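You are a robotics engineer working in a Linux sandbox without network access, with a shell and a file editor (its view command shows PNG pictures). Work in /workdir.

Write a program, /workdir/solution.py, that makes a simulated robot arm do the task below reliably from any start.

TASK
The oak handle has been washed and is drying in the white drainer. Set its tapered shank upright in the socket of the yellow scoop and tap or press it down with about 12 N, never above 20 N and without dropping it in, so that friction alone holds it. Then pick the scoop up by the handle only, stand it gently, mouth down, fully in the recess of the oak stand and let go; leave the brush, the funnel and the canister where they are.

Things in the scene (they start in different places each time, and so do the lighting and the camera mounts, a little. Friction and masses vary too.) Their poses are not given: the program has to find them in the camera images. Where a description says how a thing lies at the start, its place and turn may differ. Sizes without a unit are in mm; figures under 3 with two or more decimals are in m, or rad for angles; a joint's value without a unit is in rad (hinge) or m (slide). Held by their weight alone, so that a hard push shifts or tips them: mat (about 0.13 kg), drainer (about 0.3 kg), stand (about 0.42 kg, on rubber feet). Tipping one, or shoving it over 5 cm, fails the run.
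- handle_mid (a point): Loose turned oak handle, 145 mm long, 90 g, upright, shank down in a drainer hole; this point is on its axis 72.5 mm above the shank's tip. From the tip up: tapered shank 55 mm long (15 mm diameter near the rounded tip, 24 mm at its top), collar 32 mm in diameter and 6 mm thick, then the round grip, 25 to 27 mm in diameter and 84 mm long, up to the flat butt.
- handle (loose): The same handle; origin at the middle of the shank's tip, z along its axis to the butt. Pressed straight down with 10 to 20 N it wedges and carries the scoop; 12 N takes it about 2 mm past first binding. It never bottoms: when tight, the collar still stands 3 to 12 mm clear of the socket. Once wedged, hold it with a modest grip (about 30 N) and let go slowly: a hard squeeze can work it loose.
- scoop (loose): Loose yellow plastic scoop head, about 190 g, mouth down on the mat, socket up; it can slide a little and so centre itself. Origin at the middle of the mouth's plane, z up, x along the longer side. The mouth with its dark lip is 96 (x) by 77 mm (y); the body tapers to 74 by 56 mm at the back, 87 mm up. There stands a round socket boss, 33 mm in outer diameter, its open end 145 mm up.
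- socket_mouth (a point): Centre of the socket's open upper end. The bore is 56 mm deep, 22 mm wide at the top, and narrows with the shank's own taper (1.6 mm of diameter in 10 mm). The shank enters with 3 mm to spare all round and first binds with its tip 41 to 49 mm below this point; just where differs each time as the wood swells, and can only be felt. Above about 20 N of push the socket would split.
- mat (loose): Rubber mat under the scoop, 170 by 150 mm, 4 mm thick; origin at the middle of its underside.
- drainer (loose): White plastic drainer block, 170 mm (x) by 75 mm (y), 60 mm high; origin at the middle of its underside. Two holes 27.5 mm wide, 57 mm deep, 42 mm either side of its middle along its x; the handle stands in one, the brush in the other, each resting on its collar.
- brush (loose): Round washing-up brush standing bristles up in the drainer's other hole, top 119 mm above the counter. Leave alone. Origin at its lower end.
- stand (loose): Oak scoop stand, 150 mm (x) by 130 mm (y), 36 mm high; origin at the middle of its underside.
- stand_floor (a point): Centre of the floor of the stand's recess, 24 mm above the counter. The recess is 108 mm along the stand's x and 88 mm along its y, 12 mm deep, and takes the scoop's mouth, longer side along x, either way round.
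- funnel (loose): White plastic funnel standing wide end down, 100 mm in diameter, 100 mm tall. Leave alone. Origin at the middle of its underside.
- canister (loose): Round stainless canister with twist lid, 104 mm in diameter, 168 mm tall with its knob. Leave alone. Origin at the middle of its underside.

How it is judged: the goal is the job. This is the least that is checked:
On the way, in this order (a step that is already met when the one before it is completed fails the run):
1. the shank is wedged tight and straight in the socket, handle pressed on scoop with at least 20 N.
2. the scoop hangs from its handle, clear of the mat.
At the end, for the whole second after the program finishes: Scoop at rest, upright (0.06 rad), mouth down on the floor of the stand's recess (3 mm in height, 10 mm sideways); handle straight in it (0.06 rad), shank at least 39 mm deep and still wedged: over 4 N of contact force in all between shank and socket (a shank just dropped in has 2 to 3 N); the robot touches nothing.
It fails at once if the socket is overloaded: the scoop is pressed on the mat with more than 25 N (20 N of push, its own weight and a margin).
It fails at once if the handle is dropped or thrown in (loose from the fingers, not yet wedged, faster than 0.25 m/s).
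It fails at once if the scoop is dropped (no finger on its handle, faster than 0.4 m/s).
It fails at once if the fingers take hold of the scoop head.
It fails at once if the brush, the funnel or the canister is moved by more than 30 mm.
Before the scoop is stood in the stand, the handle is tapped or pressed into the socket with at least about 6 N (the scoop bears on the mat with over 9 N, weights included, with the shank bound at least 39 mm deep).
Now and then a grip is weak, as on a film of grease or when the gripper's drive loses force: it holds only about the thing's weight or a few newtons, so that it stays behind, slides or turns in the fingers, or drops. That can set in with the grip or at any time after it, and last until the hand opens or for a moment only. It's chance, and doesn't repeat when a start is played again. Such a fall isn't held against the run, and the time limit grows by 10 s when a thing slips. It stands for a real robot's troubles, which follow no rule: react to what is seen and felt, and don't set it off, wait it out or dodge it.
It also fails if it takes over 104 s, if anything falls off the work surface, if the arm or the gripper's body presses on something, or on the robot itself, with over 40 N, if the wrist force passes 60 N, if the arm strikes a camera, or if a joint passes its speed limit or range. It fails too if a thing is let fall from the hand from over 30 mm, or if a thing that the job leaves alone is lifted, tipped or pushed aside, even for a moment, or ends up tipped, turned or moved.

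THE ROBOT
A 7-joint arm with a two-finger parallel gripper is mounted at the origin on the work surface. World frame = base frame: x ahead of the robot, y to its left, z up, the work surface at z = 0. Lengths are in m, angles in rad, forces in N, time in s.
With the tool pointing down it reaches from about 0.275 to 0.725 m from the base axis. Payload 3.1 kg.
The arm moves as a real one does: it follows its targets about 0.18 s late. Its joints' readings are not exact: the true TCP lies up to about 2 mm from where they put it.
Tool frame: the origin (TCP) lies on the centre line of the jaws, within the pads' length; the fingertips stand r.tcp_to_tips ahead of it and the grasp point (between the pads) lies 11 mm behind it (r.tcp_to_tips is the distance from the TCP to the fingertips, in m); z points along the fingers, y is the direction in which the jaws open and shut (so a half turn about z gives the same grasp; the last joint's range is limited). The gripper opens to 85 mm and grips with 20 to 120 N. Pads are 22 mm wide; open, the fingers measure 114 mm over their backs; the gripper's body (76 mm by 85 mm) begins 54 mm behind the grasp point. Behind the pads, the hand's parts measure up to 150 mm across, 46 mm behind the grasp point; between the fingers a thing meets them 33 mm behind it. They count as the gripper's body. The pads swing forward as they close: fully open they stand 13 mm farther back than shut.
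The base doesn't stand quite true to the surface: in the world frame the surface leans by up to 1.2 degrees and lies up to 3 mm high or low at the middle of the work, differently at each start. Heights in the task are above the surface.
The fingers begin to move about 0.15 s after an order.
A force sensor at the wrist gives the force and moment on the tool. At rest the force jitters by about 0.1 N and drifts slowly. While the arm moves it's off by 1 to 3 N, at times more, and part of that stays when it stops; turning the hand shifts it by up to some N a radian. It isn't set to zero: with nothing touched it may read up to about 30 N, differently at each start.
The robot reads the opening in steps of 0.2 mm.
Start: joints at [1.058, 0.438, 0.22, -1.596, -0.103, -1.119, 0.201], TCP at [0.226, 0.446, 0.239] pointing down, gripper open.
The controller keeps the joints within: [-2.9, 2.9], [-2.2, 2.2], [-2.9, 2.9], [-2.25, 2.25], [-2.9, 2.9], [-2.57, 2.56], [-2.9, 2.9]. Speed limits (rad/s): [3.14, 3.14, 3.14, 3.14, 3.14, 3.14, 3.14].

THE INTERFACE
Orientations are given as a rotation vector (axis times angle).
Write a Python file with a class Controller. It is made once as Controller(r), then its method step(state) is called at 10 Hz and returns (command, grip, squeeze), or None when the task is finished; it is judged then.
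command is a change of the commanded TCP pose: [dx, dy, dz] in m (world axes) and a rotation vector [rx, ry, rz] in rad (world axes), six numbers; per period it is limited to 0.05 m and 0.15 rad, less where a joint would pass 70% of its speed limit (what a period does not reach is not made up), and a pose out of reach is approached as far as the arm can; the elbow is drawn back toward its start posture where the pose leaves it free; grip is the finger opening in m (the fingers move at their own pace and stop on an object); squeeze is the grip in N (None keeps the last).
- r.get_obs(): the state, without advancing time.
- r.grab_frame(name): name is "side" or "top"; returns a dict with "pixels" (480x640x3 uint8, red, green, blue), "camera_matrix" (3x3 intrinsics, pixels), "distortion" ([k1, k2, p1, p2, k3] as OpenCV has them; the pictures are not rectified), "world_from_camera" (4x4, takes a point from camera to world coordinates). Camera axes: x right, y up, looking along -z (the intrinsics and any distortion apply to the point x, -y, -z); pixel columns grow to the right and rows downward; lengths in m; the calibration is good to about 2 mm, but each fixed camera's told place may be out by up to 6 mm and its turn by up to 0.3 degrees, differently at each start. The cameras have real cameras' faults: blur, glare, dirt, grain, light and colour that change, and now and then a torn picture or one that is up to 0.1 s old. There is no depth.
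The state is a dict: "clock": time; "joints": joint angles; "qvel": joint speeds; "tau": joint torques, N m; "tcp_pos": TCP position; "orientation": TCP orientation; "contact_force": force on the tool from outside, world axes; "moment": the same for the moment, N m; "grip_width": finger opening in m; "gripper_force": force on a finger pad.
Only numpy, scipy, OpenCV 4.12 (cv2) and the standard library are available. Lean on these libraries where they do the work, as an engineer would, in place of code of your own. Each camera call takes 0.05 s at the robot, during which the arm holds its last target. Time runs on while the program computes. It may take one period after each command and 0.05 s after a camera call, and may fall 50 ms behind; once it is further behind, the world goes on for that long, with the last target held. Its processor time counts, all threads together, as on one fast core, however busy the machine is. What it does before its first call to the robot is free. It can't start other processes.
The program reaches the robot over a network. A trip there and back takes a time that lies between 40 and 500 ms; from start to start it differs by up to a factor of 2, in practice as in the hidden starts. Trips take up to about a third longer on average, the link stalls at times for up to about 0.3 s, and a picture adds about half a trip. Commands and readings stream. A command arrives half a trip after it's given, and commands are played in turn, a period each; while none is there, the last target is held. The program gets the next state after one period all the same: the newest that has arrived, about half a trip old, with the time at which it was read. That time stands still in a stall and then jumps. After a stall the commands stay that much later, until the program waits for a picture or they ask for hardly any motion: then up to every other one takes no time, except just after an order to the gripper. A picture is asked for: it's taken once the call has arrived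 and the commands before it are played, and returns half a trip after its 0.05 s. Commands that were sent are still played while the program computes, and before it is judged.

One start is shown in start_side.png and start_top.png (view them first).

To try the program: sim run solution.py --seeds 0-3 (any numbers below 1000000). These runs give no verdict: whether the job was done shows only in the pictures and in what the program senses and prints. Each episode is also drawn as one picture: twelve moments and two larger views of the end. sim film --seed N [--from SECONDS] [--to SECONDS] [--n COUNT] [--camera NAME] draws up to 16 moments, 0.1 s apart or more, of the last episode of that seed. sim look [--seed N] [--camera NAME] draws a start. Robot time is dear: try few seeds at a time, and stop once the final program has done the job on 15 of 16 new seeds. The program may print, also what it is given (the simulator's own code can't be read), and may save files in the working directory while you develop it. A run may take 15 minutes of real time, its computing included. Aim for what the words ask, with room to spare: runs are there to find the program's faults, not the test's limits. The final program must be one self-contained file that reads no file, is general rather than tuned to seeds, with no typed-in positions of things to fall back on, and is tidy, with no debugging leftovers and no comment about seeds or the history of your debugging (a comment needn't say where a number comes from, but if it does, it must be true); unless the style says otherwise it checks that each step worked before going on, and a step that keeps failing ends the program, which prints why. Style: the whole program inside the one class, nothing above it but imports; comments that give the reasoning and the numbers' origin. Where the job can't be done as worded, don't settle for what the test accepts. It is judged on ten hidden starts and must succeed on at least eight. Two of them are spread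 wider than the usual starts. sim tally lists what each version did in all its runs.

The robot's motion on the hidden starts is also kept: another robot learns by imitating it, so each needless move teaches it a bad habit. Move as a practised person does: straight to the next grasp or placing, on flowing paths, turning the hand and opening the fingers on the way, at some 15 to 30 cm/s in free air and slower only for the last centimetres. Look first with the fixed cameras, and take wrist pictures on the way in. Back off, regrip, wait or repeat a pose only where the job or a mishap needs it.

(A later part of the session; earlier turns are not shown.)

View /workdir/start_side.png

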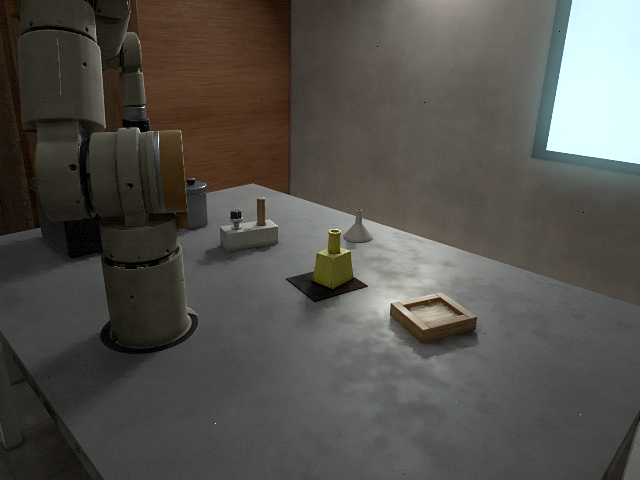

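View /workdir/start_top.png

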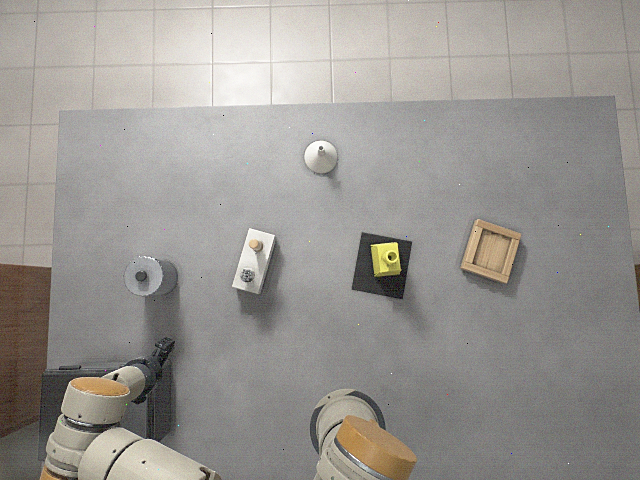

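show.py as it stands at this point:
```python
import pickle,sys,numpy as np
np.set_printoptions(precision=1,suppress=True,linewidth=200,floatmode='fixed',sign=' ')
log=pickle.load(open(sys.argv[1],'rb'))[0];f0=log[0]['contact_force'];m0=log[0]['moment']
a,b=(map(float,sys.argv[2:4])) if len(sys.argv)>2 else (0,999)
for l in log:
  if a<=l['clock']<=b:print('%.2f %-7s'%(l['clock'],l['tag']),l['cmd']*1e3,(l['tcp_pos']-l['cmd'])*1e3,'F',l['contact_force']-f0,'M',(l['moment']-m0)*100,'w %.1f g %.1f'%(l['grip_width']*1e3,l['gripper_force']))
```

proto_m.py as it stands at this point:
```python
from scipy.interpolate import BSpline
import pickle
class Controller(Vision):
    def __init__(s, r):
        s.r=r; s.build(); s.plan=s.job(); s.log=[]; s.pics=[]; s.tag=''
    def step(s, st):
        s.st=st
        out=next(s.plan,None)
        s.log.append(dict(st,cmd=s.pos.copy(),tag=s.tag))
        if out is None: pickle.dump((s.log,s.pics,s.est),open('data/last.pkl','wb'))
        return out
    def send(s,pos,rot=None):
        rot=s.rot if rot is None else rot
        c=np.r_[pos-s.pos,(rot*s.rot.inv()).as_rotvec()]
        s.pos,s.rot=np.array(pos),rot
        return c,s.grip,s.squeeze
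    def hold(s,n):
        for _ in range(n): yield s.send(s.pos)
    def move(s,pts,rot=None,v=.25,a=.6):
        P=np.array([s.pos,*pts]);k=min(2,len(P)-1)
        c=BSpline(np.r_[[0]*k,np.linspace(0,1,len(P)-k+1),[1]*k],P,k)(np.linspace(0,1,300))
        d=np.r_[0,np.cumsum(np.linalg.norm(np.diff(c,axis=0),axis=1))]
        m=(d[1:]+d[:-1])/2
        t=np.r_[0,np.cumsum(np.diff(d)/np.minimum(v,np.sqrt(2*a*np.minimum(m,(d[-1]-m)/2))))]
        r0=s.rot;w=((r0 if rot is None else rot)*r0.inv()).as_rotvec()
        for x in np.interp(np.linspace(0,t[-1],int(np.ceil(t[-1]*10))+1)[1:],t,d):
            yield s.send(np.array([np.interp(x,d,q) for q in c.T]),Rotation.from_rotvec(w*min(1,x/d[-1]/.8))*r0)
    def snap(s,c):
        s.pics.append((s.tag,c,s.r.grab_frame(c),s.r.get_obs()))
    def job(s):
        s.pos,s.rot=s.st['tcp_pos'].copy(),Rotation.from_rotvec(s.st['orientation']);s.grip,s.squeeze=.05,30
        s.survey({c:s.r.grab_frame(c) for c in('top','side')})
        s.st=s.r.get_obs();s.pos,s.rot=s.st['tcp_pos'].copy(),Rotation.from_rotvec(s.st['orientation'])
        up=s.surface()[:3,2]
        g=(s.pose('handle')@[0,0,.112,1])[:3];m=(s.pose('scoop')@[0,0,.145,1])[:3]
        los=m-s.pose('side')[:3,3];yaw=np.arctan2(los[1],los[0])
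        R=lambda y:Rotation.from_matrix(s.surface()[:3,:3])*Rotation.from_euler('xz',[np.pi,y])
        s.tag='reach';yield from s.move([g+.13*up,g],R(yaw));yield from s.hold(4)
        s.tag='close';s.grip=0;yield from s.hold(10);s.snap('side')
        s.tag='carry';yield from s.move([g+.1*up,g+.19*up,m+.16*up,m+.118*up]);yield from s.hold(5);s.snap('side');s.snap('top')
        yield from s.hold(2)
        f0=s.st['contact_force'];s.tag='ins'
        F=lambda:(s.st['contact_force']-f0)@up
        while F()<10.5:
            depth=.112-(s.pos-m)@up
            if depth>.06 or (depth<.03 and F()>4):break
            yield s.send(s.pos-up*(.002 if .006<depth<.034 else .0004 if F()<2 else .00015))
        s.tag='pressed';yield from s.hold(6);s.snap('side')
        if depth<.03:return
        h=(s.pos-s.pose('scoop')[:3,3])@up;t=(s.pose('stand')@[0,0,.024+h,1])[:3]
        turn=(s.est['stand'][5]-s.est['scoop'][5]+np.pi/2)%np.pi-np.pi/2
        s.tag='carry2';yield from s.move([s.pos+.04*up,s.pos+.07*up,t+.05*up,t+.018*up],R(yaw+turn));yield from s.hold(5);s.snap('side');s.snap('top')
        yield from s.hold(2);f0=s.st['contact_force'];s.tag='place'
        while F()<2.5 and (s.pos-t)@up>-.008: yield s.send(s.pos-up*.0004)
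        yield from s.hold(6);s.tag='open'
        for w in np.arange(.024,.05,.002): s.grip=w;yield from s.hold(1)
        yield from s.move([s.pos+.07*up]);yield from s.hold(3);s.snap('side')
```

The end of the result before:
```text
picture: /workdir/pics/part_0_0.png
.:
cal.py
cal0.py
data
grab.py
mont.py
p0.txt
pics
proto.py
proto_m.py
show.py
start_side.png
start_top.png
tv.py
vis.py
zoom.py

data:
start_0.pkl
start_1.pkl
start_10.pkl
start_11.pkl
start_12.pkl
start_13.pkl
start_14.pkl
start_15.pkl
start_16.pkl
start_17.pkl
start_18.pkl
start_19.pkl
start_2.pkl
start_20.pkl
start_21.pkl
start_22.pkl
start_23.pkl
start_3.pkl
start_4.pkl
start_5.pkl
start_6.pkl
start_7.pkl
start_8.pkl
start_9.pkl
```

```bash
cd /workdir; python3 - <<'E'
s=open('proto_m.py').read()
s=s.replace("[g+.13*up,g]","[g+.11*up,g+.03*up,g]").replace("[g+.1*up,g+.19*up,m+.16*up,m+.118*up]","[g+.03*up,g+.09*up,g+.18*up,m+.15*up,m+.118*up]")
s=s.replace("""        s.log.append(dict(st,cmd=s.pos.copy(),tag=s.tag))
        if out is None: pickle.dump((s.log,s.pics,s.est),open('data/last.pkl','wb'))""","        pickle.dump(dict(st,cmd=s.pos.copy(),rot=s.rot.as_rotvec(),tag=s.tag),s.out);s.out.flush()")
s=s.replace("s.tag=''","s.tag='';s.out=open('data/last.pkl','wb')").replace("s.pics.append((s.tag,c,s.r.grab_frame(c),s.r.get_obs()))","pickle.dump((s.tag,c,s.r.grab_frame(c),s.r.get_obs(),s.est),s.out)")
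open('proto_m.py','w').write(s)
E
cat > show.py <<'E'
import pickle,sys,numpy as np
def load(p):
    f=open(p,'rb');a=[]
    try:
        while 1:a.append(pickle.load(f))
    except Exception:pass
    return [x for x in a if isinstance(x,dict)],[x for x in a if not isinstance(x,dict)]
if __name__=='__main__':
  np.set_printoptions(precision=1,suppress=True,linewidth=200,floatmode='fixed')
  log=load(sys.argv[1])[0];f0=log[0]['contact_force'];m0=log[0]['moment']
  a,b=(map(float,sys.argv[2:4])) if len(sys.argv)>2 else (0,999)
  j=lambda v:' '.join('%.1f'%x for x in v)
  for l in log[::int(sys.argv[4]) if len(sys.argv)>4 else 1]:
    if a<=l['clock']<=b:print('%.2f %s'%(l['clock'],l['tag']),j(l['cmd']*1e3),'|',j((l['tcp_pos']-l['cmd'])*1e3),'F',j(l['contact_force']-f0),'M',j((l['moment']-m0)*100),'w %.1f g %.0f'%(l['grip_width']*1e3,l['gripper_force']))
E
cat vis.py proto_m.py > proto.py; sim run proto.py --seeds 0; cp data/last.pkl data/p0.pkl; python3 show.py data/p0.pkl
```

```text
seed 0: ran (33.71 s, 0.53 s of it while the program computed)
  peaks (forces smoothed over 0.04 s; joint_speed as a share of its limit): {'wrist_N': 18.11, 'joint_speed': 0.2}
seed 0 drawn, picture: /workdir/pics/film_28_0.png
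1 run
0.00 reach 227.5 438.8 235.5 | -2.9 6.7 -0.1 F 0.0 0.0 0.0 M 0.0 0.0 0.0 w 85.4 g 0
1.13 reach 231.7 428.3 235.3 | -6.9 17.4 0.3 F 0.2 -0.1 -0.0 M -1.5 0.3 0.3 w 85.4 g 0
1.23 reach 238.2 411.9 235.0 | -13.4 33.8 0.6 F 0.0 -0.2 -0.2 M -1.5 0.9 0.2 w 85.4 g 0
1.33 reach 246.7 390.4 234.6 | -21.9 55.3 1.0 F -0.1 0.0 -0.3 M -0.1 -0.1 1.3 w 85.4 g 0
1.46 reach 255.7 367.6 234.1 | -28.3 73.2 3.1 F -0.0 0.6 -0.3 M 4.5 0.3 0.1 w 72.1 g 0
1.53 reach 264.7 344.8 233.7 | -34.4 88.9 4.2 F -0.3 0.4 -0.2 M 0.8 1.0 1.2 w 61.5 g 0
1.66 reach 273.7 322.0 233.1 | -37.3 97.4 5.3 F 0.0 0.9 0.3 M 5.9 2.7 0.1 w 49.9 g 0
1.74 reach 282.7 299.2 232.6 | -40.0 105.0 5.9 F 0.2 0.6 0.1 M 2.0 0.1 0.6 w 49.9 g 0
1.82 reach 291.7 276.4 232.0 | -41.8 110.6 6.5 F 0.0 0.3 0.1 M 0.3 1.4 -0.1 w 49.9 g 0
1.94 reach 300.8 253.6 231.4 | -40.4 107.8 6.9 F 0.9 -0.0 -0.3 M -1.2 1.4 -0.3 w 49.9 g 0
2.04 reach 309.8 230.9 230.8 | -40.4 108.1 7.2 F 0.7 0.2 -0.3 M -3.3 0.2 1.4 w 49.9 g 0
2.15 reach 318.8 208.1 230.1 | -39.6 106.3 7.5 F -0.4 0.5 -0.4 M -0.5 0.6 0.3 w 49.9 g 0
2.22 reach 327.8 185.3 229.3 | -42.6 113.9 7.9 F -0.7 -0.5 0.2 M -2.8 2.4 1.8 w 49.9 g 0
2.33 reach 336.8 162.5 228.5 | -41.9 112.1 8.1 F 0.2 0.7 0.3 M -3.0 0.5 0.6 w 49.9 g 0
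2.42 reach 345.8 139.7 227.7 | -42.7 114.0 8.4 F 0.3 0.2 -0.1 M -3.1 1.5 1.8 w 49.9 g 0
2.56 reach 354.8 116.9 226.8 | -38.9 104.6 8.4 F 0.0 0.0 0.4 M -2.1 2.3 1.5 w 49.9 g 0
2.62 reach 363.8 94.2 225.8 | -42.0 112.2 8.9 F 0.3 -0.3 -0.1 M -2.4 0.2 2.0 w 49.9 g 0
2.75 reach 372.9 71.4 224.8 | -39.8 106.6 9.0 F 0.5 0.7 -0.9 M -3.4 2.7 1.2 w 49.9 g 0
2.85 reach 381.9 48.6 223.6 | -39.6 106.7 10.0 F 0.3 -0.7 0.3 M -5.6 1.1 1.9 w 49.9 g 0
2.96 reach 390.9 25.8 222.4 | -39.6 104.5 11.4 F 0.0 0.1 0.8 M -3.4 1.4 0.7 w 49.9 g 0
3.04 reach 399.9 3.1 221.1 | -43.0 107.5 11.1 F -0.5 -0.3 0.3 M -5.9 7.1 0.6 w 49.9 g 0
3.14 reach 408.9 -19.7 219.7 | -43.0 107.8 11.6 F 0.1 -0.0 0.0 M -6.2 3.2 1.2 w 49.9 g 0
3.23 reach 417.9 -42.4 218.1 | -43.3 110.1 12.3 F 0.5 -0.5 -0.4 M -3.4 3.6 -0.3 w 49.9 g 0
3.36 reach 426.9 -65.2 216.4 | -40.0 104.8 12.6 F 0.0 -0.8 -0.4 M -4.4 4.6 0.9 w 49.9 g 0
3.45 reach 435.9 -87.9 214.4 | -39.9 106.9 13.4 F 0.0 0.0 0.7 M -2.3 2.4 1.3 w 49.9 g 0
3.56 reach 444.9 -110.6 212.2 | -39.5 104.1 14.3 F 0.7 -1.0 -0.4 M -3.7 4.5 1.2 w 49.9 g 0
3.65 reach 453.8 -133.3 209.6 | -40.7 104.6 15.7 F -0.5 -0.5 -0.4 M -6.8 5.5 3.0 w 49.9 g 0
3.75 reach 462.8 -155.9 206.6 | -40.8 104.7 17.1 F 0.2 -0.0 -0.3 M -3.5 4.6 0.5 w 49.9 g 0
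3.85 reach 471.7 -178.4 202.7 | -40.8 105.1 19.0 F 0.8 -0.2 0.2 M -5.4 5.9 1.4 w 49.9 g 0
3.95 reach 480.4 -200.5 197.4 | -40.7 105.5 22.0 F 0.2 0.6 -0.4 M -3.0 6.2 1.3 w 49.9 g 0
4.05 reach 487.7 -218.8 188.0 | -39.0 101.2 29.0 F 0.4 -0.2 0.2 M -5.5 5.1 1.5 w 49.9 g 0
4.16 reach 488.2 -220.0 169.2 | -29.8 77.8 44.8 F 0.3 -1.5 -0.3 M -5.2 5.4 1.0 w 49.9 g 0
4.22 reach 488.2 -219.8 152.9 | -23.8 62.5 58.9 F 0.4 -0.9 0.4 M -3.8 5.1 0.6 w 49.9 g 0
4.36 reach 488.2 -219.6 139.4 | -12.0 32.7 66.2 F 0.2 -0.4 -0.2 M -7.5 4.8 -0.0 w 49.9 g 0
4.45 reach 488.1 -219.5 128.9 | -5.4 14.4 69.5 F 2.0 -1.2 0.3 M -18.6 -6.1 2.8 w 49.9 g 0
4.54 reach 488.1 -219.4 121.2 | -3.6 4.4 64.7 F 0.4 -0.5 -0.1 M -13.4 6.7 2.1 w 49.9 g 0
4.62 reach 488.1 -219.3 116.4 | 1.0 1.1 56.8 F 1.7 -1.0 0.1 M -10.1 -3.3 2.1 w 49.9 g 0
4.76 reach 488.1 -219.3 114.5 | 1.6 0.3 39.0 F -0.1 -0.6 -0.3 M -7.0 5.4 1.5 w 49.9 g 0
4.86 reach 488.1 -219.3 114.5 | 1.6 0.1 26.9 F 0.5 -0.6 -0.4 M -7.9 4.6 1.7 w 49.9 g 0
4.95 reach 488.1 -219.3 114.5 | 1.5 0.3 17.8 F 0.4 0.1 -0.4 M -5.5 5.0 0.8 w 49.9 g 0
5.06 reach 488.1 -219.3 114.5 | 1.3 0.5 10.2 F 0.3 -0.4 -0.7 M -5.2 3.1 2.8 w 49.9 g 0
5.16 reach 488.1 -219.3 114.5 | 1.2 0.4 6.4 F -0.3 -0.4 -0.8 M -4.5 5.3 1.4 w 49.9 g 0
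5.24 close 488.1 -219.3 114.5 | 1.3 0.3 5.1 F 0.2 -0.3 0.0 M -7.2 4.1 1.7 w 49.9 g 0
5.35 close 488.1 -219.3 114.5 | 1.3 0.2 4.1 F 0.3 0.0 0.2 M -7.0 3.2 1.9 w 49.9 g 0
5.45 close 488.1 -219.3 114.5 | 0.9 0.3 3.2 F 0.1 -0.1 0.1 M -5.4 3.3 1.7 w 49.9 g 0
5.53 close 488.1 -219.3 114.5 | 0.6 0.5 2.5 F 0.3 -0.2 -0.1 M -6.2 4.2 2.1 w 49.9 g 0
5.64 close 488.1 -219.3 114.5 | 0.3 0.6 1.7 F 0.1 -0.1 -0.2 M -6.4 2.7 1.3 w 44.0 g 0
5.75 close 488.1 -219.3 114.5 | 0.1 0.7 1.4 F 0.2 -0.2 -0.3 M -6.1 4.4 2.0 w 28.0 g 0
5.86 close 488.1 -219.3 114.5 | 0.6 0.5 2.4 F 0.3 -0.0 -0.9 M -5.1 4.1 1.5 w 25.3 g 30
5.94 close 488.1 -219.3 114.5 | 0.8 0.4 3.0 F 0.4 -0.1 -1.0 M -7.6 4.0 1.9 w 25.3 g 30
6.05 close 488.1 -219.3 114.5 | 1.0 0.3 3.4 F 0.2 -0.1 -0.9 M -5.7 5.4 3.1 w 25.3 g 30
6.16 close 488.1 -219.3 114.5 | 1.0 0.3 3.5 F 0.2 -0.0 -1.0 M -5.2 2.9 1.7 w 25.3 g 30
6.26 carry 488.1 -219.3 118.4 | 1.1 0.3 -0.3 F 0.2 -0.0 -1.0 M -6.4 4.2 2.3 w 25.3 g 30
6.62 carry 488.1 -219.5 128.1 | 1.1 0.4 -10.0 F 0.3 0.1 -1.0 M -4.9 3.6 1.7 w 25.3 g 30
6.77 carry 488.2 -219.6 143.7 | 1.0 0.6 -25.6 F 0.3 -0.1 -1.0 M -4.9 5.4 1.1 w 25.3 g 30
6.86 carry 488.2 -219.9 165.2 | 1.2 0.9 -46.8 F 0.1 -0.0 -1.2 M -5.6 4.8 0.5 w 25.3 g 30
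6.95 carry 488.3 -220.2 189.9 | 2.0 1.1 -69.6 F 0.8 -0.3 -1.2 M -8.6 -2.7 1.6 w 25.3 g 30
7.07 carry 488.3 -220.5 214.6 | -1.7 2.6 -87.1 F -0.8 0.2 -1.8 M -3.4 10.5 -0.2 w 25.3 g 30
7.17 carry 488.4 -220.8 239.4 | -0.8 2.2 -98.0 F 0.5 0.6 -0.5 M -6.1 2.7 0.9 w 25.3 g 30
7.27 carry 488.8 -218.1 263.7 | -0.6 -1.2 -103.5 F -0.2 0.5 -1.6 M -4.7 4.5 -0.4 w 25.3 g 30
7.36 carry 491.2 -201.3 281.1 | -2.8 -18.8 -100.5 F 0.5 -0.1 -0.8 M -5.8 4.4 1.3 w 25.3 g 30
7.44 carry 494.3 -178.5 289.9 | -5.6 -42.2 -89.4 F -0.3 0.8 -1.4 M -5.5 2.0 0.9 w 25.3 g 30
7.57 carry 497.6 -154.4 294.4 | -8.7 -66.8 -63.2 F 0.4 -0.0 -1.5 M -7.4 4.2 3.8 w 25.3 g 30
7.63 carry 501.0 -130.0 296.4 | -11.8 -90.4 -49.1 F -0.2 -1.0 -0.9 M -12.2 6.4 2.6 w 25.3 g 30
7.76 carry 504.3 -105.6 296.8 | -14.5 -107.0 -23.7 F -0.6 -1.6 0.4 M -21.9 9.7 1.6 w 25.3 g 30
7.85 carry 507.4 -83.1 296.1 | -15.4 -114.1 -10.3 F 0.6 -0.4 0.1 M -9.1 5.7 1.5 w 25.3 g 30
7.96 carry 510.0 -63.6 294.2 | -12.6 -110.3 1.8 F 0.3 -0.2 -0.4 M -7.0 3.2 2.9 w 25.3 g 30
8.06 carry 512.3 -47.3 291.0 | -10.4 -103.1 10.0 F 0.3 0.1 -1.0 M -5.6 3.5 2.9 w 25.3 g 30
8.17 carry 514.0 -34.3 286.4 | -8.9 -89.4 16.2 F -0.5 -0.1 -0.5 M -4.1 4.9 2.2 w 25.3 g 30
8.27 carry 515.2 -25.3 280.4 | -8.0 -74.8 22.2 F 0.7 0.2 -0.9 M -2.6 3.2 3.2 w 25.3 g 30
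8.34 carry 515.8 -20.7 274.0 | -7.4 -63.2 27.7 F -0.4 -0.3 0.1 M -4.2 6.7 1.9 w 25.3 g 30
8.46 carry 516.0 -19.3 269.1 | -4.4 -42.6 29.7 F -0.0 0.5 -0.6 M -1.7 2.8 0.9 w 25.3 g 30
8.55 carry 516.0 -19.2 266.9 | -2.4 -29.2 29.4 F 0.3 0.0 -1.0 M -1.2 5.7 0.9 w 25.3 g 30
8.66 carry 516.0 -19.2 266.9 | 0.1 -16.2 25.5 F 0.3 -0.6 -0.7 M -2.5 5.5 2.5 w 25.3 g 30
8.77 carry 516.0 -19.2 266.9 | 0.7 -7.1 17.2 F 1.0 0.3 -1.3 M -2.0 5.1 1.1 w 25.3 g 30
8.85 carry 516.0 -19.2 266.9 | 0.7 -3.1 11.1 F -0.2 0.5 -1.7 M -2.1 3.9 2.4 w 25.3 g 30
8.94 carry 516.0 -19.2 266.9 | 0.9 -0.7 6.8 F -0.1 -0.2 -1.3 M -4.4 4.7 3.2 w 25.3 g 30
9.07 carry 516.0 -19.2 266.9 | 1.3 0.6 4.7 F -0.0 -0.3 -1.0 M -6.8 5.9 1.7 w 25.3 g 30
9.17 carry 516.0 -19.2 266.9 | 1.5 0.6 4.4 F 0.2 -0.2 -0.9 M -6.9 5.1 2.0 w 25.3 g 30
9.86 carry 516.0 -19.2 266.9 | 1.2 0.2 3.7 F -0.0 -0.2 -0.9 M -6.5 4.4 2.9 w 25.3 g 30
9.97 ins 516.0 -19.2 266.5 | 1.1 0.2 4.1 F 0.0 -0.3 -0.9 M -6.0 2.7 2.3 w 25.3 g 30
10.06 ins 516.0 -19.2 266.1 | 1.1 0.2 4.5 F 0.3 -0.1 -0.8 M -6.6 4.0 2.3 w 25.3 g 30
10.18 ins 516.0 -19.2 265.7 | 1.1 0.2 4.9 F 0.2 -0.2 -0.8 M -6.2 4.2 2.5 w 25.3 g 30
10.24 ins 516.0 -19.2 265.3 | 1.1 0.2 5.3 F 0.2 -0.2 -0.8 M -5.3 4.5 0.7 w 25.3 g 30
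10.36 ins 516.0 -19.2 264.9 | 1.4 0.2 5.5 F 0.3 -0.4 -0.7 M -7.1 1.1 1.9 w 25.3 g 30
10.47 ins 516.0 -19.2 264.5 | 1.1 0.2 5.4 F 0.3 0.0 -0.8 M -6.2 3.3 3.2 w 25.3 g 30
10.57 ins 516.0 -19.1 264.1 | 1.1 0.2 5.4 F 0.1 -0.2 -0.8 M -6.5 4.3 -0.5 w 25.3 g 30
10.68 ins 516.0 -19.1 263.7 | 1.1 0.2 5.5 F 0.2 -0.1 -0.7 M -6.7 3.5 2.5 w 25.3 g 30
10.76 ins 516.0 -19.1 263.3 | 1.2 0.2 5.6 F 0.1 -0.3 -0.7 M -6.1 3.1 3.2 w 25.3 g 30
10.88 ins 516.0 -19.1 262.9 | 1.2 0.2 5.5 F 0.2 -0.1 -0.7 M -4.1 4.8 1.3 w 25.3 g 30
10.95 ins 516.0 -19.1 262.5 | 1.2 0.2 5.6 F 0.3 -0.1 -0.8 M -5.4 2.7 0.9 w 25.3 g 30
11.05 ins 516.0 -19.1 262.1 | 1.2 0.2 5.6 F 0.3 -0.0 -0.8 M -6.7 3.1 1.7 w 25.3 g 30
11.18 ins 516.0 -19.1 261.7 | 1.2 0.2 5.5 F -0.0 -0.1 -1.0 M -6.2 3.9 1.6 w 25.3 g 30
11.27 ins 516.0 -19.1 261.3 | 1.2 0.2 5.6 F 0.1 -0.1 -0.9 M -7.6 4.3 2.7 w 25.3 g 30
11.34 ins 516.0 -19.1 260.9 | 1.2 0.2 5.7 F 0.1 -0.0 -1.1 M -6.2 4.2 3.1 w 25.3 g 30
11.47 ins 516.0 -19.1 260.5 | 1.2 0.2 5.6 F 0.0 -0.1 -1.1 M -5.0 4.6 1.7 w 25.3 g 30
11.57 ins 516.0 -19.1 260.1 | 1.2 0.2 5.5 F 0.1 -0.1 -0.9 M -5.0 4.9 1.8 w 25.3 g 30
11.68 ins 516.0 -19.1 259.7 | 1.2 0.2 5.5 F 0.1 -0.3 -0.8 M -5.8 4.4 1.7 w 25.3 g 30
11.78 ins 516.0 -19.1 259.3 | 1.1 0.2 5.5 F 0.3 -0.1 -0.8 M -5.6 3.7 2.7 w 25.3 g 30
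11.88 ins 516.0 -19.1 258.9 | 1.1 0.2 5.5 F 0.1 -0.2 -1.0 M -5.9 3.8 0.7 w 25.3 g 30
11.97 ins 516.0 -19.1 258.5 | 1.1 0.2 5.5 F 0.4 -0.3 -1.0 M -5.7 3.8 0.7 w 25.3 g 30
12.04 ins 516.0 -19.1 258.1 | 1.1 0.2 5.7 F 0.2 -0.1 -1.0 M -7.3 3.7 1.7 w 25.3 g 30
12.18 ins 516.0 -19.1 257.7 | 1.1 0.2 5.5 F 0.3 -0.2 -1.0 M -6.5 3.2 0.1 w 25.3 g 30
12.27 ins 516.0 -19.1 257.3 | 1.1 0.2 5.6 F 0.2 -0.2 -1.0 M -6.2 4.4 0.6 w 25.3 g 30
12.35 ins 516.0 -19.1 256.9 | 1.1 0.2 5.6 F 0.3 0.0 -1.0 M -4.9 5.1 3.7 w 25.3 g 30
12.47 ins 516.0 -19.1 256.5 | 1.1 0.2 5.5 F 0.1 0.1 -0.7 M -6.7 3.8 0.9 w 25.3 g 30
12.57 ins 516.0 -19.0 256.1 | 1.1 0.2 5.6 F 0.3 0.2 -0.9 M -6.3 2.4 1.5 w 25.3 g 30
12.67 ins 516.0 -19.0 255.7 | 1.1 0.2 5.5 F 0.1 -0.1 -0.9 M -4.9 4.0 1.4 w 25.3 g 30
12.75 ins 516.0 -19.0 255.3 | 1.1 0.3 5.6 F 0.1 -0.1 -0.7 M -5.3 4.1 1.7 w 25.3 g 30
12.87 ins 516.0 -19.0 254.9 | 1.1 0.3 5.5 F 0.2 -0.0 -0.8 M -6.0 2.4 0.8 w 25.3 g 30
12.96 ins 516.0 -19.0 254.5 | 1.1 0.3 5.6 F 0.4 -0.1 -0.7 M -6.3 4.1 0.5 w 25.3 g 30
13.07 ins 516.0 -19.0 252.5 | 1.1 0.3 7.1 F 0.5 0.0 -0.8 M -5.1 2.9 2.6 w 25.3 g 30
13.17 ins 516.0 -19.0 250.5 | 1.1 0.3 8.7 F 0.3 0.0 -0.7 M -5.7 3.4 1.4 w 25.3 g 30
13.28 ins 516.0 -19.0 248.5 | 1.1 0.2 10.3 F 0.2 -0.1 -1.1 M -7.1 3.3 1.8 w 25.3 g 30
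13.36 ins 516.0 -18.9 246.5 | 1.2 0.2 11.9 F 0.2 -0.1 -0.8 M -6.2 4.8 2.2 w 25.3 g 30
13.45 ins 516.0 -18.9 244.5 | 1.3 0.3 12.9 F 0.0 0.2 -0.5 M -6.4 4.0 2.1 w 25.3 g 30
13.57 ins 515.9 -18.9 242.5 | 1.1 0.4 12.6 F 0.2 -0.1 -1.1 M -5.3 4.4 1.9 w 25.3 g 30
13.66 ins 515.9 -18.9 240.5 | 1.0 0.4 12.9 F 0.2 -0.3 -0.9 M -7.1 3.8 0.8 w 25.3 g 30
13.77 ins 515.9 -18.8 238.5 | 1.0 0.5 12.8 F 0.2 -0.1 -0.6 M -6.9 4.6 0.8 w 25.3 g 30
13.88 ins 515.9 -18.8 236.5 | 1.0 0.7 12.6 F 0.0 0.1 -0.8 M -5.4 2.0 2.0 w 25.3 g 30
13.97 ins 515.9 -18.8 234.5 | 1.0 0.7 12.8 F -0.2 -0.0 -0.5 M -7.2 5.3 2.3 w 25.3 g 30
14.07 ins 515.9 -18.8 232.5 | 1.1 0.5 12.9 F 0.2 0.2 -0.6 M -5.7 5.7 1.7 w 25.3 g 30
14.18 ins 515.9 -18.7 230.5 | 1.1 0.4 12.7 F 0.1 0.2 -0.7 M -5.8 3.9 0.4 w 25.3 g 30
14.25 ins 515.9 -18.7 228.5 | 1.1 0.3 13.2 F 0.2 -0.1 -0.8 M -6.2 5.3 1.3 w 25.3 g 30
14.38 ins 515.9 -18.7 226.5 | 1.1 0.3 12.7 F -0.0 -0.2 -0.6 M -5.9 12.2 2.6 w 25.3 g 30
14.47 ins 515.9 -18.7 226.1 | 1.0 0.3 11.1 F -0.2 -0.1 -0.5 M -3.7 18.7 1.2 w 25.3 g 31
14.54 ins 515.9 -18.7 225.7 | 1.0 0.3 10.2 F -0.4 -0.1 -0.6 M -2.0 24.9 1.4 w 25.3 g 31
14.65 ins 515.9 -18.7 225.3 | 1.0 0.3 8.4 F -0.6 -0.1 -0.6 M -2.7 25.4 2.8 w 25.3 g 31
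14.76 ins 515.9 -18.7 224.9 | 1.0 0.3 6.7 F -0.5 0.0 -0.7 M -3.8 27.8 0.9 w 25.3 g 31
14.86 ins 515.9 -18.7 224.5 | 0.9 0.3 5.9 F -0.7 -0.1 -0.8 M -3.4 29.5 0.5 w 25.3 g 31
14.96 ins 515.9 -18.7 224.1 | 1.1 0.3 5.7 F -0.6 -0.0 -0.6 M -4.3 27.0 0.7 w 25.3 g 31
15.07 ins 515.9 -18.7 223.7 | 1.1 0.2 5.6 F -0.6 -0.0 -0.4 M -4.8 30.1 1.8 w 25.3 g 31
15.16 ins 515.9 -18.6 223.3 | 1.1 0.2 5.7 F -0.8 -0.0 -0.6 M -6.4 28.1 1.5 w 25.3 g 31
15.24 ins 515.9 -18.6 222.9 | 1.1 0.2 5.7 F -0.5 -0.0 -0.5 M -5.4 27.9 2.4 w 25.3 g 31
15.38 ins 515.9 -18.6 222.5 | 1.1 0.2 5.5 F -0.6 -0.2 -0.5 M -7.7 30.6 2.4 w 25.3 g 31
15.47 ins 515.9 -18.6 222.1 | 1.1 0.2 5.6 F -0.7 -0.3 -0.5 M -7.3 31.6 2.5 w 25.3 g 31
15.54 ins 515.9 -18.6 221.7 | 1.1 0.2 5.7 F -0.8 -0.3 -0.5 M -7.4 28.1 0.5 w 25.3 g 31
15.65 ins 515.9 -18.6 221.3 | 1.1 0.2 5.6 F -0.5 -0.5 -0.6 M -9.2 30.2 1.4 w 25.3 g 31
15.77 ins 515.9 -18.6 220.9 | 1.1 0.2 5.5 F -0.5 -0.3 -0.4 M -9.6 30.9 3.3 w 25.3 g 31
15.87 ins 515.9 -18.6 220.5 | 1.1 0.2 5.5 F -0.6 -0.1 -0.5 M -9.7 31.1 0.2 w 25.3 g 31
15.96 ins 515.9 -18.6 220.1 | 1.1 0.2 5.6 F -0.7 -0.2 -0.6 M -10.3 31.6 1.2 w 25.3 g 31
16.07 ins 515.9 -18.6 219.7 | 1.1 0.2 5.5 F -0.7 -0.2 -0.4 M -11.2 31.2 2.1 w 25.3 g 31
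16.16 ins 515.9 -18.6 219.3 | 1.1 0.2 5.6 F -0.7 -0.1 -0.5 M -12.2 31.8 0.8 w 25.3 g 31
16.26 ins 515.9 -18.6 218.9 | 1.1 0.2 5.6 F -0.6 -0.2 -0.5 M -11.2 32.8 4.1 w 25.3 g 31
16.36 ins 515.9 -18.6 218.5 | 1.1 0.2 5.6 F -0.7 -0.3 -0.4 M -14.3 32.5 2.1 w 25.3 g 31
16.40 ins 515.9 -18.6 218.1 | 1.1 0.2 5.8 F -1.0 -0.4 -0.4 M -13.6 32.7 2.2 w 25.3 g 31
16.57 ins 515.9 -18.6 217.7 | 1.1 0.3 5.5 F -0.8 -0.3 -0.5 M -13.2 32.9 2.8 w 25.3 g 31
16.68 ins 515.9 -18.6 217.3 | 1.1 0.2 5.5 F -0.8 -0.2 -0.4 M -14.3 32.6 1.8 w 25.3 g 31
16.77 ins 515.9 -18.6 216.9 | 1.1 0.3 5.5 F -0.9 -0.4 -0.5 M -15.9 35.9 1.9 w 25.3 g 31
16.88 ins 515.9 -18.6 216.5 | 1.1 0.3 5.5 F -0.7 -0.3 -0.4 M -14.2 32.3 2.2 w 25.3 g 31
16.94 ins 515.9 -18.6 216.1 | 1.1 0.3 5.6 F -0.8 -0.5 -0.5 M -14.4 34.3 1.2 w 25.3 g 31
17.07 ins 515.9 -18.6 215.7 | 1.1 0.3 5.5 F -0.7 -0.4 -0.4 M -16.1 34.9 2.1 w 25.3 g 31
17.18 ins 515.9 -18.5 215.3 | 1.1 0.3 5.5 F -0.8 -0.4 -0.3 M -17.2 34.0 2.6 w 25.3 g 31
17.26 ins 515.9 -18.5 214.9 | 1.1 0.3 5.6 F -0.8 -0.4 -0.3 M -15.8 33.4 2.7 w 25.3 g 31
17.37 ins 515.9 -18.5 214.5 | 1.1 0.3 5.5 F -0.8 -0.5 -0.5 M -19.0 35.8 2.9 w 25.3 g 31
17.45 ins 515.9 -18.5 214.1 | 1.1 0.3 5.6 F -0.9 -0.6 -0.3 M -17.8 38.0 1.1 w 25.3 g 31
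17.57 ins 515.9 -18.5 213.7 | 1.1 0.2 5.5 F -1.0 -0.4 -0.6 M -20.0 40.7 3.2 w 25.3 g 31
17.67 ins 515.9 -18.5 213.3 | 1.1 0.2 5.6 F -1.3 -0.7 -0.0 M -18.7 46.8 3.1 w 25.3 g 31
17.77 ins 515.9 -18.5 212.9 | 1.0 0.2 5.5 F -1.4 -0.5 0.3 M -17.6 52.7 2.9 w 25.3 g 31
17.87 ins 515.9 -18.5 212.5 | 1.0 0.2 5.6 F -1.6 -0.5 0.9 M -15.4 59.2 2.2 w 25.3 g 31
17.95 ins 515.9 -18.5 212.3 | 1.0 0.2 5.4 F -1.9 -0.2 1.6 M -15.0 67.3 3.2 w 25.3 g 31
18.07 ins 515.9 -18.5 212.2 | 1.0 0.2 5.1 F -2.1 -0.2 2.7 M -11.4 78.7 2.3 w 25.3 g 31
18.18 ins 515.9 -18.5 212.0 | 1.0 0.2 4.9 F -2.5 -0.3 3.6 M -7.6 87.3 2.7 w 25.3 g 31
18.27 ins 515.9 -18.5 211.9 | 1.0 0.2 4.7 F -2.9 -0.2 5.1 M -3.1 98.2 1.7 w 25.3 g 31
18.35 ins 515.9 -18.5 211.7 | 1.0 0.2 4.7 F -3.2 -0.3 5.0 M -4.1 102.4 1.3 w 25.3 g 31
18.38 ins 515.9 -18.5 211.6 | 1.0 0.2 4.8 F -2.9 -0.1 5.3 M -3.7 100.7 4.4 w 25.3 g 31
18.57 ins 515.9 -18.5 211.4 | 1.0 0.2 4.6 F -3.4 -0.0 6.9 M 2.1 111.5 3.7 w 25.3 g 31
18.66 ins 515.9 -18.5 211.3 | 1.0 0.2 4.7 F -3.5 0.0 7.5 M 3.7 118.5 3.4 w 25.3 g 31
18.76 ins 515.9 -18.5 211.1 | 1.0 0.3 4.7 F -3.4 -0.0 6.9 M -0.9 113.6 3.2 w 25.3 g 31
18.82 ins 515.9 -18.5 211.0 | 1.0 0.2 4.8 F -3.3 -0.1 6.9 M 3.5 113.6 3.1 w 25.3 g 31
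18.97 ins 515.9 -18.5 210.8 | 0.9 0.2 4.8 F -3.9 0.3 9.0 M 8.5 122.2 2.1 w 25.3 g 32
19.06 ins 515.9 -18.5 210.7 | 1.0 0.3 4.7 F -3.9 -0.1 8.6 M 4.5 125.4 3.9 w 25.3 g 32
19.16 ins 515.9 -18.5 210.5 | 0.9 0.2 4.8 F -4.0 0.1 9.1 M 6.9 126.6 2.8 w 25.3 g 32
19.27 pressed 515.9 -18.5 210.5 | 0.9 0.2 4.7 F -4.1 0.2 9.9 M 10.3 130.0 2.8 w 25.3 g 32
19.38 pressed 515.9 -18.5 210.5 | 1.0 0.2 4.7 F -4.7 0.4 11.5 M 17.4 146.2 2.7 w 25.3 g 32
19.47 pressed 515.9 -18.5 210.5 | 1.0 0.2 4.7 F -5.0 0.4 12.7 M 21.6 153.9 4.4 w 25.3 g 32
19.57 pressed 515.9 -18.5 210.5 | 1.0 0.2 4.2 F -3.7 0.1 8.4 M 5.9 123.3 3.6 w 25.3 g 32
19.67 pressed 515.9 -18.5 210.5 | 1.0 0.3 4.1 F -4.0 0.3 9.2 M 5.4 126.0 3.8 w 25.3 g 32
19.77 pressed 515.9 -18.5 210.5 | 1.0 0.3 4.1 F -3.7 0.1 9.2 M 4.4 126.1 4.5 w 25.3 g 32
19.86 carry2 515.9 -18.5 214.3 | 1.0 0.3 0.4 F -3.8 0.1 9.3 M 6.6 124.1 6.1 w 25.3 g 32
20.27 carry2 515.9 -18.6 223.6 | 0.9 0.4 -8.9 F -3.8 0.2 9.0 M 3.9 124.4 4.8 w 25.3 g 32
20.38 carry2 515.9 -18.8 238.5 | 0.9 0.6 -23.8 F -3.8 0.1 9.0 M 4.0 124.3 3.5 w 25.3 g 32
20.48 carry2 516.0 -19.1 259.0 | 0.9 0.8 -44.3 F -3.7 0.2 9.1 M 3.9 125.8 3.6 w 25.3 g 32
20.54 carry2 516.1 -4.3 273.1 | 0.6 -14.0 -58.4 F -2.4 -0.0 7.1 M -2.4 94.2 1.0 w 25.3 g 31
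20.67 carry2 516.3 19.6 276.7 | -2.8 -37.9 -58.1 F -0.9 -1.0 -5.3 M -22.4 24.2 1.8 w 25.3 g 30
20.76 carry2 516.4 43.6 278.7 | -0.7 -60.6 -46.7 F 0.1 0.5 -4.3 M 1.2 -3.8 2.3 w 25.3 g 30
20.87 carry2 516.6 67.7 280.2 | 0.6 -84.6 -29.2 F 0.5 -1.8 -2.6 M -27.8 3.6 0.4 w 25.3 g 30
20.97 carry2 516.7 91.9 281.2 | 1.4 -101.9 -15.4 F 1.1 -2.7 -2.1 M -30.7 -3.3 0.2 w 25.3 g 30
21.07 carry2 516.9 116.0 281.9 | 1.1 -105.6 -7.4 F 1.0 -1.1 -2.3 M -12.9 4.3 0.4 w 25.3 g 30
21.17 carry2 517.0 140.1 282.4 | 0.7 -106.4 -4.2 F 0.9 0.3 -2.2 M 3.2 3.9 0.8 w 25.3 g 30
21.27 carry2 517.2 164.2 282.8 | 0.5 -105.1 -2.0 F 0.5 0.3 -2.5 M -7.3 1.1 0.1 w 25.3 g 30
21.38 carry2 517.3 188.4 282.9 | 0.5 -105.4 0.7 F -0.3 0.1 -2.8 M -4.9 4.6 0.9 w 25.3 g 30
21.47 carry2 517.5 212.5 282.7 | 0.9 -107.5 4.1 F 0.1 -0.8 -2.1 M -7.3 2.8 1.7 w 25.3 g 30
21.57 carry2 517.6 236.7 282.0 | 0.9 -107.5 5.9 F 0.2 0.8 -3.1 M -7.4 3.8 -1.2 w 25.3 g 30
21.67 carry2 517.8 260.5 280.7 | 0.8 -107.3 7.4 F 0.1 0.6 -3.1 M -4.4 2.8 1.0 w 25.3 g 30
21.74 carry2 517.9 282.0 278.8 | 0.7 -110.7 9.5 F 0.2 0.3 -2.7 M -3.2 3.1 1.7 w 25.3 g 30
21.85 carry2 518.0 300.5 276.3 | 0.7 -103.1 12.0 F 1.2 -0.2 -1.5 M -4.5 1.3 0.2 w 25.3 g 30
21.97 carry2 518.1 316.2 273.1 | 0.8 -90.7 14.6 F -0.4 0.4 -2.2 M -4.2 3.1 0.0 w 25.3 g 30
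22.06 carry2 518.2 328.7 269.2 | 0.6 -81.9 17.5 F -0.2 0.5 -2.4 M 5.3 3.1 1.3 w 25.3 g 30
22.15 carry2 518.2 338.0 264.5 | 0.9 -72.6 20.5 F 0.2 0.0 -3.2 M -6.0 0.2 1.1 w 25.3 g 30
22.15 carry2 518.3 343.4 259.4 | 0.9 -78.1 25.7 F 0.2 0.0 -3.2 M -6.0 0.2 1.1 w 25.3 g 30
22.32 carry2 518.3 345.3 255.0 | 0.8 -46.4 25.7 F 0.3 0.8 -2.7 M -0.3 2.4 0.2 w 25.3 g 30
22.46 carry2 518.3 345.5 253.0 | 0.8 -26.7 22.8 F 0.0 1.6 -2.9 M 10.4 -3.8 0.2 w 25.3 g 30
22.57 carry2 518.3 345.5 253.0 | 0.8 -18.1 19.7 F -0.2 -0.2 -2.2 M -6.6 1.5 1.0 w 25.3 g 30
22.66 carry2 518.3 345.5 253.0 | 1.4 -11.9 16.6 F 0.1 0.2 -2.3 M 0.9 -3.4 0.4 w 25.3 g 30
22.77 carry2 518.3 345.5 253.0 | -0.1 -6.0 11.4 F -0.2 -0.0 -2.3 M -0.4 2.9 -0.7 w 25.3 g 30
22.85 carry2 518.3 345.5 253.0 | -0.6 -2.0 7.6 F 0.5 0.6 -3.2 M 4.0 -3.2 0.1 w 25.3 g 30
22.97 carry2 518.3 345.5 253.0 | -0.4 0.5 4.8 F -0.4 0.3 -3.0 M 0.1 -0.2 -1.3 w 25.3 g 30
23.07 carry2 518.3 345.5 253.0 | 0.9 -0.5 4.3 F 0.0 -0.4 -2.6 M -4.8 -2.5 0.8 w 25.3 g 30
23.81 carry2 518.3 345.5 253.0 | 1.2 0.2 3.7 F -0.0 -0.0 -2.7 M -4.7 0.6 1.3 w 25.3 g 30
23.93 place 518.3 345.5 252.6 | 1.2 0.2 4.1 F 0.1 -0.0 -2.8 M -4.2 -0.7 0.6 w 25.3 g 30
24.04 place 518.3 345.5 252.2 | 1.2 0.2 4.5 F -0.0 -0.0 -2.8 M -3.4 0.9 1.5 w 25.3 g 30
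24.06 place 518.3 345.5 251.8 | 1.2 0.2 4.9 F 0.0 -0.1 -2.8 M -2.8 -0.1 0.3 w 25.3 g 30
24.06 place 518.3 345.5 251.4 | 1.2 0.2 5.3 F 0.0 -0.1 -2.8 M -2.8 -0.1 0.3 w 25.3 g 30
24.32 place 518.3 345.5 251.0 | 1.1 0.2 5.6 F -0.0 -0.0 -2.7 M -4.5 -0.5 1.6 w 25.3 g 30
24.43 place 518.3 345.6 250.6 | 1.2 0.4 5.7 F 0.2 -0.1 -2.7 M -3.0 -2.1 -0.3 w 25.3 g 30
24.50 place 518.3 345.6 250.2 | 1.1 0.3 6.1 F 0.0 -0.2 -2.7 M -4.0 0.6 0.2 w 25.3 g 30
24.62 place 518.2 345.6 249.8 | 1.1 0.3 6.2 F 0.1 0.1 -2.6 M -4.3 -0.4 0.9 w 25.3 g 30
24.72 place 518.2 345.6 249.4 | 1.2 0.3 6.2 F -0.2 -0.1 -2.7 M -5.0 0.4 0.0 w 25.3 g 30
24.83 place 518.2 345.6 249.0 | 1.1 0.3 6.1 F -0.1 0.2 -2.7 M -3.0 0.9 0.9 w 25.3 g 30
24.93 place 518.2 345.6 248.6 | 1.1 0.3 6.2 F -0.1 0.1 -2.7 M -3.6 -0.4 0.7 w 25.3 g 30
25.02 place 518.2 345.6 248.2 | 1.1 0.3 6.2 F 0.1 -0.0 -2.8 M -3.7 0.8 0.8 w 25.3 g 30
25.14 place 518.2 345.6 247.8 | 1.1 0.3 6.1 F -0.0 -0.1 -2.7 M -3.5 0.9 -1.1 w 25.3 g 30
25.24 place 518.2 345.6 247.4 | 1.1 0.3 6.1 F 0.0 -0.2 -2.6 M -2.9 0.5 0.9 w 25.3 g 30
25.34 place 518.2 345.6 247.0 | 1.1 0.3 6.1 F -0.2 0.1 -2.7 M -3.3 1.5 1.1 w 25.3 g 30
25.45 place 518.2 345.6 246.6 | 1.1 0.3 6.1 F 0.0 0.0 -2.6 M -5.6 0.1 0.2 w 25.3 g 30
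25.55 place 518.2 345.6 246.2 | 1.1 0.3 6.1 F 0.0 -0.2 -2.7 M -2.5 -0.4 1.1 w 25.3 g 30
25.65 place 518.2 345.6 245.8 | 1.1 0.3 6.1 F 0.1 -0.0 -2.6 M -4.9 -0.8 0.9 w 25.3 g 30
25.75 place 518.2 345.6 245.4 | 1.2 0.3 6.1 F -0.0 -0.0 -2.4 M -4.1 0.6 0.1 w 25.3 g 30
25.78 place 518.2 345.6 245.0 | 1.2 0.3 6.4 F 0.1 0.2 -2.5 M -4.3 0.3 0.7 w 25.3 g 30
25.78 place 518.2 345.6 244.6 | 1.2 0.3 6.8 F 0.1 0.2 -2.5 M -4.3 0.3 0.7 w 25.3 g 30
26.05 place 518.2 345.6 244.2 | 1.3 0.4 6.2 F 0.0 -0.0 -2.4 M -2.6 2.1 0.6 w 25.3 g 30
26.13 place 518.2 345.6 243.8 | 1.3 0.4 6.3 F 0.0 -0.0 -2.7 M -3.4 1.4 0.2 w 25.3 g 30
26.24 place 518.2 345.6 243.4 | 1.4 0.4 6.4 F -0.1 -0.1 -2.5 M -3.6 1.8 0.0 w 25.3 g 30
26.34 place 518.2 345.6 243.0 | 1.5 0.5 6.4 F 0.0 -0.2 -2.7 M -5.2 0.7 -1.0 w 25.3 g 30
26.44 place 518.2 345.7 242.6 | 1.5 0.5 6.5 F 0.1 -0.1 -2.7 M -4.3 -0.2 -0.4 w 25.3 g 30
26.54 place 518.2 345.7 242.2 | 1.6 0.6 6.6 F 0.1 0.0 -2.6 M -4.7 0.9 1.1 w 25.3 g 30
26.62 place 518.2 345.7 241.8 | 1.7 0.6 6.7 F 0.0 -0.2 -2.6 M -4.9 0.6 -0.6 w 25.3 g 30
26.73 place 518.2 345.7 241.4 | 1.8 0.7 6.8 F -0.1 -0.2 -2.7 M -3.9 0.7 1.2 w 25.3 g 30
26.85 place 518.2 345.7 241.0 | 1.9 0.8 6.8 F -0.3 -0.1 -2.6 M -5.8 2.5 2.3 w 25.3 g 30
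26.92 place 518.2 345.7 240.6 | 1.8 0.7 6.8 F 0.0 -0.0 -2.6 M -4.3 0.5 -0.7 w 25.3 g 30
26.92 place 518.2 345.7 240.2 | 1.8 0.7 7.2 F 0.0 -0.0 -2.6 M -4.3 0.5 -0.7 w 25.3 g 30
27.14 place 518.2 345.7 239.8 | 1.3 0.4 6.2 F 0.1 -0.1 -2.8 M -5.6 0.5 1.9 w 25.3 g 30
27.23 place 518.2 345.7 239.4 | 1.2 0.3 6.2 F 0.1 0.1 -2.9 M -2.2 -0.5 1.1 w 25.3 g 30
27.33 place 518.2 345.7 239.0 | 1.2 0.3 6.2 F 0.2 0.1 -2.9 M -4.1 0.0 -0.3 w 25.3 g 30
27.43 place 518.2 345.7 238.6 | 1.2 0.3 6.2 F 0.2 0.0 -2.7 M -4.1 -0.0 -0.0 w 25.3 g 30
27.51 place 518.2 345.7 238.2 | 1.2 0.3 6.3 F 0.4 0.3 -2.5 M -4.1 0.7 -0.8 w 25.3 g 30
27.64 place 518.2 345.7 237.8 | 1.1 0.3 6.1 F -0.0 0.1 -2.7 M -4.3 1.6 0.8 w 25.3 g 30
27.73 place 518.2 345.7 237.4 | 1.1 0.3 6.2 F 0.1 0.1 -2.7 M -3.9 0.9 0.3 w 25.3 g 30
27.85 place 518.2 345.7 237.0 | 1.1 0.3 6.1 F -0.2 0.0 -2.7 M -3.7 1.0 0.8 w 25.3 g 30
27.90 place 518.2 345.7 236.6 | 1.1 0.3 6.3 F 0.0 -0.1 -2.7 M -3.9 1.7 -0.9 w 25.3 g 30
28.05 place 518.2 345.7 236.2 | 1.1 0.3 6.1 F -0.1 0.0 -2.6 M -4.5 0.4 1.3 w 25.3 g 30
28.14 place 518.2 345.7 235.8 | 1.1 0.3 6.1 F 0.1 0.2 -2.8 M -3.1 0.2 1.4 w 25.3 g 30
28.24 place 518.2 345.7 235.4 | 1.1 0.3 6.1 F -0.1 -0.0 -2.8 M -3.3 0.8 0.6 w 25.3 g 30
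28.35 place 518.2 345.7 235.0 | 1.1 0.3 6.1 F -0.0 0.0 -2.7 M -3.1 1.4 -0.4 w 25.3 g 30
28.42 place 518.2 345.8 234.6 | 1.1 0.3 6.2 F -0.2 0.1 -2.4 M -4.4 0.2 -0.6 w 25.3 g 30
28.42 place 518.2 345.8 234.2 | 1.1 0.3 6.6 F -0.2 0.1 -2.4 M -4.4 0.2 -0.6 w 25.3 g 30
28.42 place 518.2 345.8 233.8 | 1.1 0.3 7.0 F -0.2 0.1 -2.4 M -4.4 0.2 -0.6 w 25.3 g 30
28.72 place 518.2 345.8 233.4 | 1.1 0.3 6.2 F 0.2 0.2 -2.6 M -4.4 1.3 -0.8 w 25.3 g 30
28.84 place 518.2 345.8 233.0 | 1.1 0.4 6.2 F -0.4 0.4 -0.8 M -0.2 16.2 -0.5 w 25.3 g 31
28.95 place 518.2 345.8 233.0 | 1.1 0.5 6.1 F -1.2 0.6 2.0 M 6.1 38.7 1.8 w 25.3 g 31
29.05 place 518.2 345.8 233.0 | 1.1 0.6 6.0 F -2.4 0.7 5.9 M 8.2 64.5 1.1 w 25.3 g 31
29.13 place 518.2 345.8 233.0 | 1.2 0.7 5.9 F -3.1 0.5 9.2 M 9.6 85.5 2.1 w 25.3 g 32
29.23 place 518.2 345.8 233.0 | 1.2 0.7 5.9 F -3.8 0.2 11.4 M 6.7 102.6 3.3 w 25.3 g 32
29.35 place 518.2 345.8 233.0 | 1.3 0.8 5.8 F -4.3 0.3 14.9 M 5.9 122.7 2.5 w 25.3 g 32
29.44 place 518.2 345.8 233.0 | 1.3 0.8 5.8 F -4.7 0.2 15.9 M 5.1 129.1 3.6 w 25.3 g 32
29.54 open 518.2 345.8 233.0 | 1.4 0.8 5.8 F -4.8 0.3 16.7 M 5.2 134.2 4.1 w 25.3 g 32
29.65 open 518.2 345.8 233.0 | 1.3 0.8 5.8 F -4.7 0.2 17.0 M 6.5 135.2 3.9 w 25.3 g 32
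29.70 open 518.2 345.8 233.0 | 1.3 0.8 5.8 F -4.7 0.2 17.2 M 6.3 133.5 3.1 w 25.3 g 32
29.84 open 518.2 345.8 233.0 | 1.3 0.8 5.7 F -2.2 0.6 9.0 M 5.5 88.2 2.7 w 25.3 g 32
29.94 open 518.2 345.8 233.0 | 1.2 0.7 4.9 F -3.2 0.5 9.0 M 8.9 89.3 3.4 w 25.3 g 32
30.02 open 518.2 345.8 233.0 | 1.1 0.7 4.8 F -3.3 0.5 9.7 M 7.4 88.1 1.7 w 25.3 g 32
30.14 open 518.2 345.8 233.0 | 1.3 0.5 4.0 F -0.2 0.5 1.3 M 8.0 16.6 1.7 w 27.3 g 1
30.15 open 518.2 345.8 233.0 | 1.3 0.5 3.9 F -0.8 0.4 0.9 M 4.2 15.3 0.7 w 27.6 g 0
30.32 open 518.2 345.8 233.0 | 1.5 0.1 3.6 F 0.1 0.0 -0.1 M -2.9 1.6 0.8 w 30.0 g 0
30.42 open 518.2 345.8 233.0 | 1.5 0.1 3.7 F 0.3 -0.0 0.1 M -4.5 -0.8 -0.2 w 32.0 g 0
30.53 open 518.2 345.8 233.0 | 1.3 0.1 3.6 F 0.2 0.0 0.2 M -3.3 -0.7 -0.3 w 33.9 g 0
30.65 open 518.2 345.8 233.0 | 1.3 0.1 3.6 F 0.2 0.0 0.0 M -5.0 0.5 1.3 w 35.9 g 0
30.74 open 518.2 345.8 233.0 | 1.1 0.5 3.6 F -0.0 0.3 0.2 M -1.9 2.6 -1.1 w 37.9 g 0
30.80 open 518.2 345.7 235.9 | 1.0 0.5 0.7 F 0.1 0.1 0.0 M -3.7 1.3 0.5 w 39.9 g 0
30.93 open 518.2 345.6 243.8 | 1.1 0.5 -7.2 F 0.2 0.0 0.2 M -2.6 0.8 2.2 w 42.1 g 0
31.03 open 518.3 345.5 256.6 | 0.9 0.7 -20.1 F -0.0 0.0 0.1 M -2.7 0.4 0.1 w 44.0 g 0
31.14 open 518.3 345.3 270.5 | 0.9 0.8 -33.9 F 0.2 0.1 0.2 M -3.4 -2.1 -0.9 w 46.0 g 0
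31.20 open 518.3 345.2 281.9 | 0.9 0.9 -45.4 F 0.2 0.1 0.2 M -3.3 1.0 1.1 w 48.0 g 0
31.33 open 518.3 345.1 290.9 | 0.2 0.3 -54.1 F 0.0 0.2 -0.1 M -1.7 1.5 0.5 w 48.0 g 0
31.44 open 518.4 345.0 297.4 | -0.3 -1.2 -56.2 F 0.1 -0.7 -0.6 M -7.5 -2.4 -0.5 w 48.0 g 0
31.55 open 518.4 344.9 301.4 | -0.9 1.9 -47.3 F 0.1 0.3 0.1 M -1.0 0.3 -0.1 w 48.0 g 0
31.64 open 518.4 344.9 303.0 | -1.1 4.0 -35.6 F -0.2 0.7 0.7 M -2.8 0.3 0.7 w 48.0 g 0
31.74 open 518.4 344.9 303.0 | -1.3 4.2 -23.9 F 0.0 0.6 0.4 M -3.7 1.3 -0.2 w 48.0 g 0
31.82 open 518.4 344.9 303.0 | -1.5 4.1 -16.5 F 0.4 0.5 0.3 M -1.3 2.2 -0.3 w 48.0 g 0
31.82 open 518.4 344.9 303.0 | -1.5 4.1 -16.5 F 0.4 0.5 0.3 M -1.3 2.2 -0.3 w 48.0 g 0
32.04 open 518.4 344.9 303.0 | 0.6 1.4 -1.0 F 0.3 0.4 0.2 M -3.5 0.5 0.1 w 48.0 g 0
```

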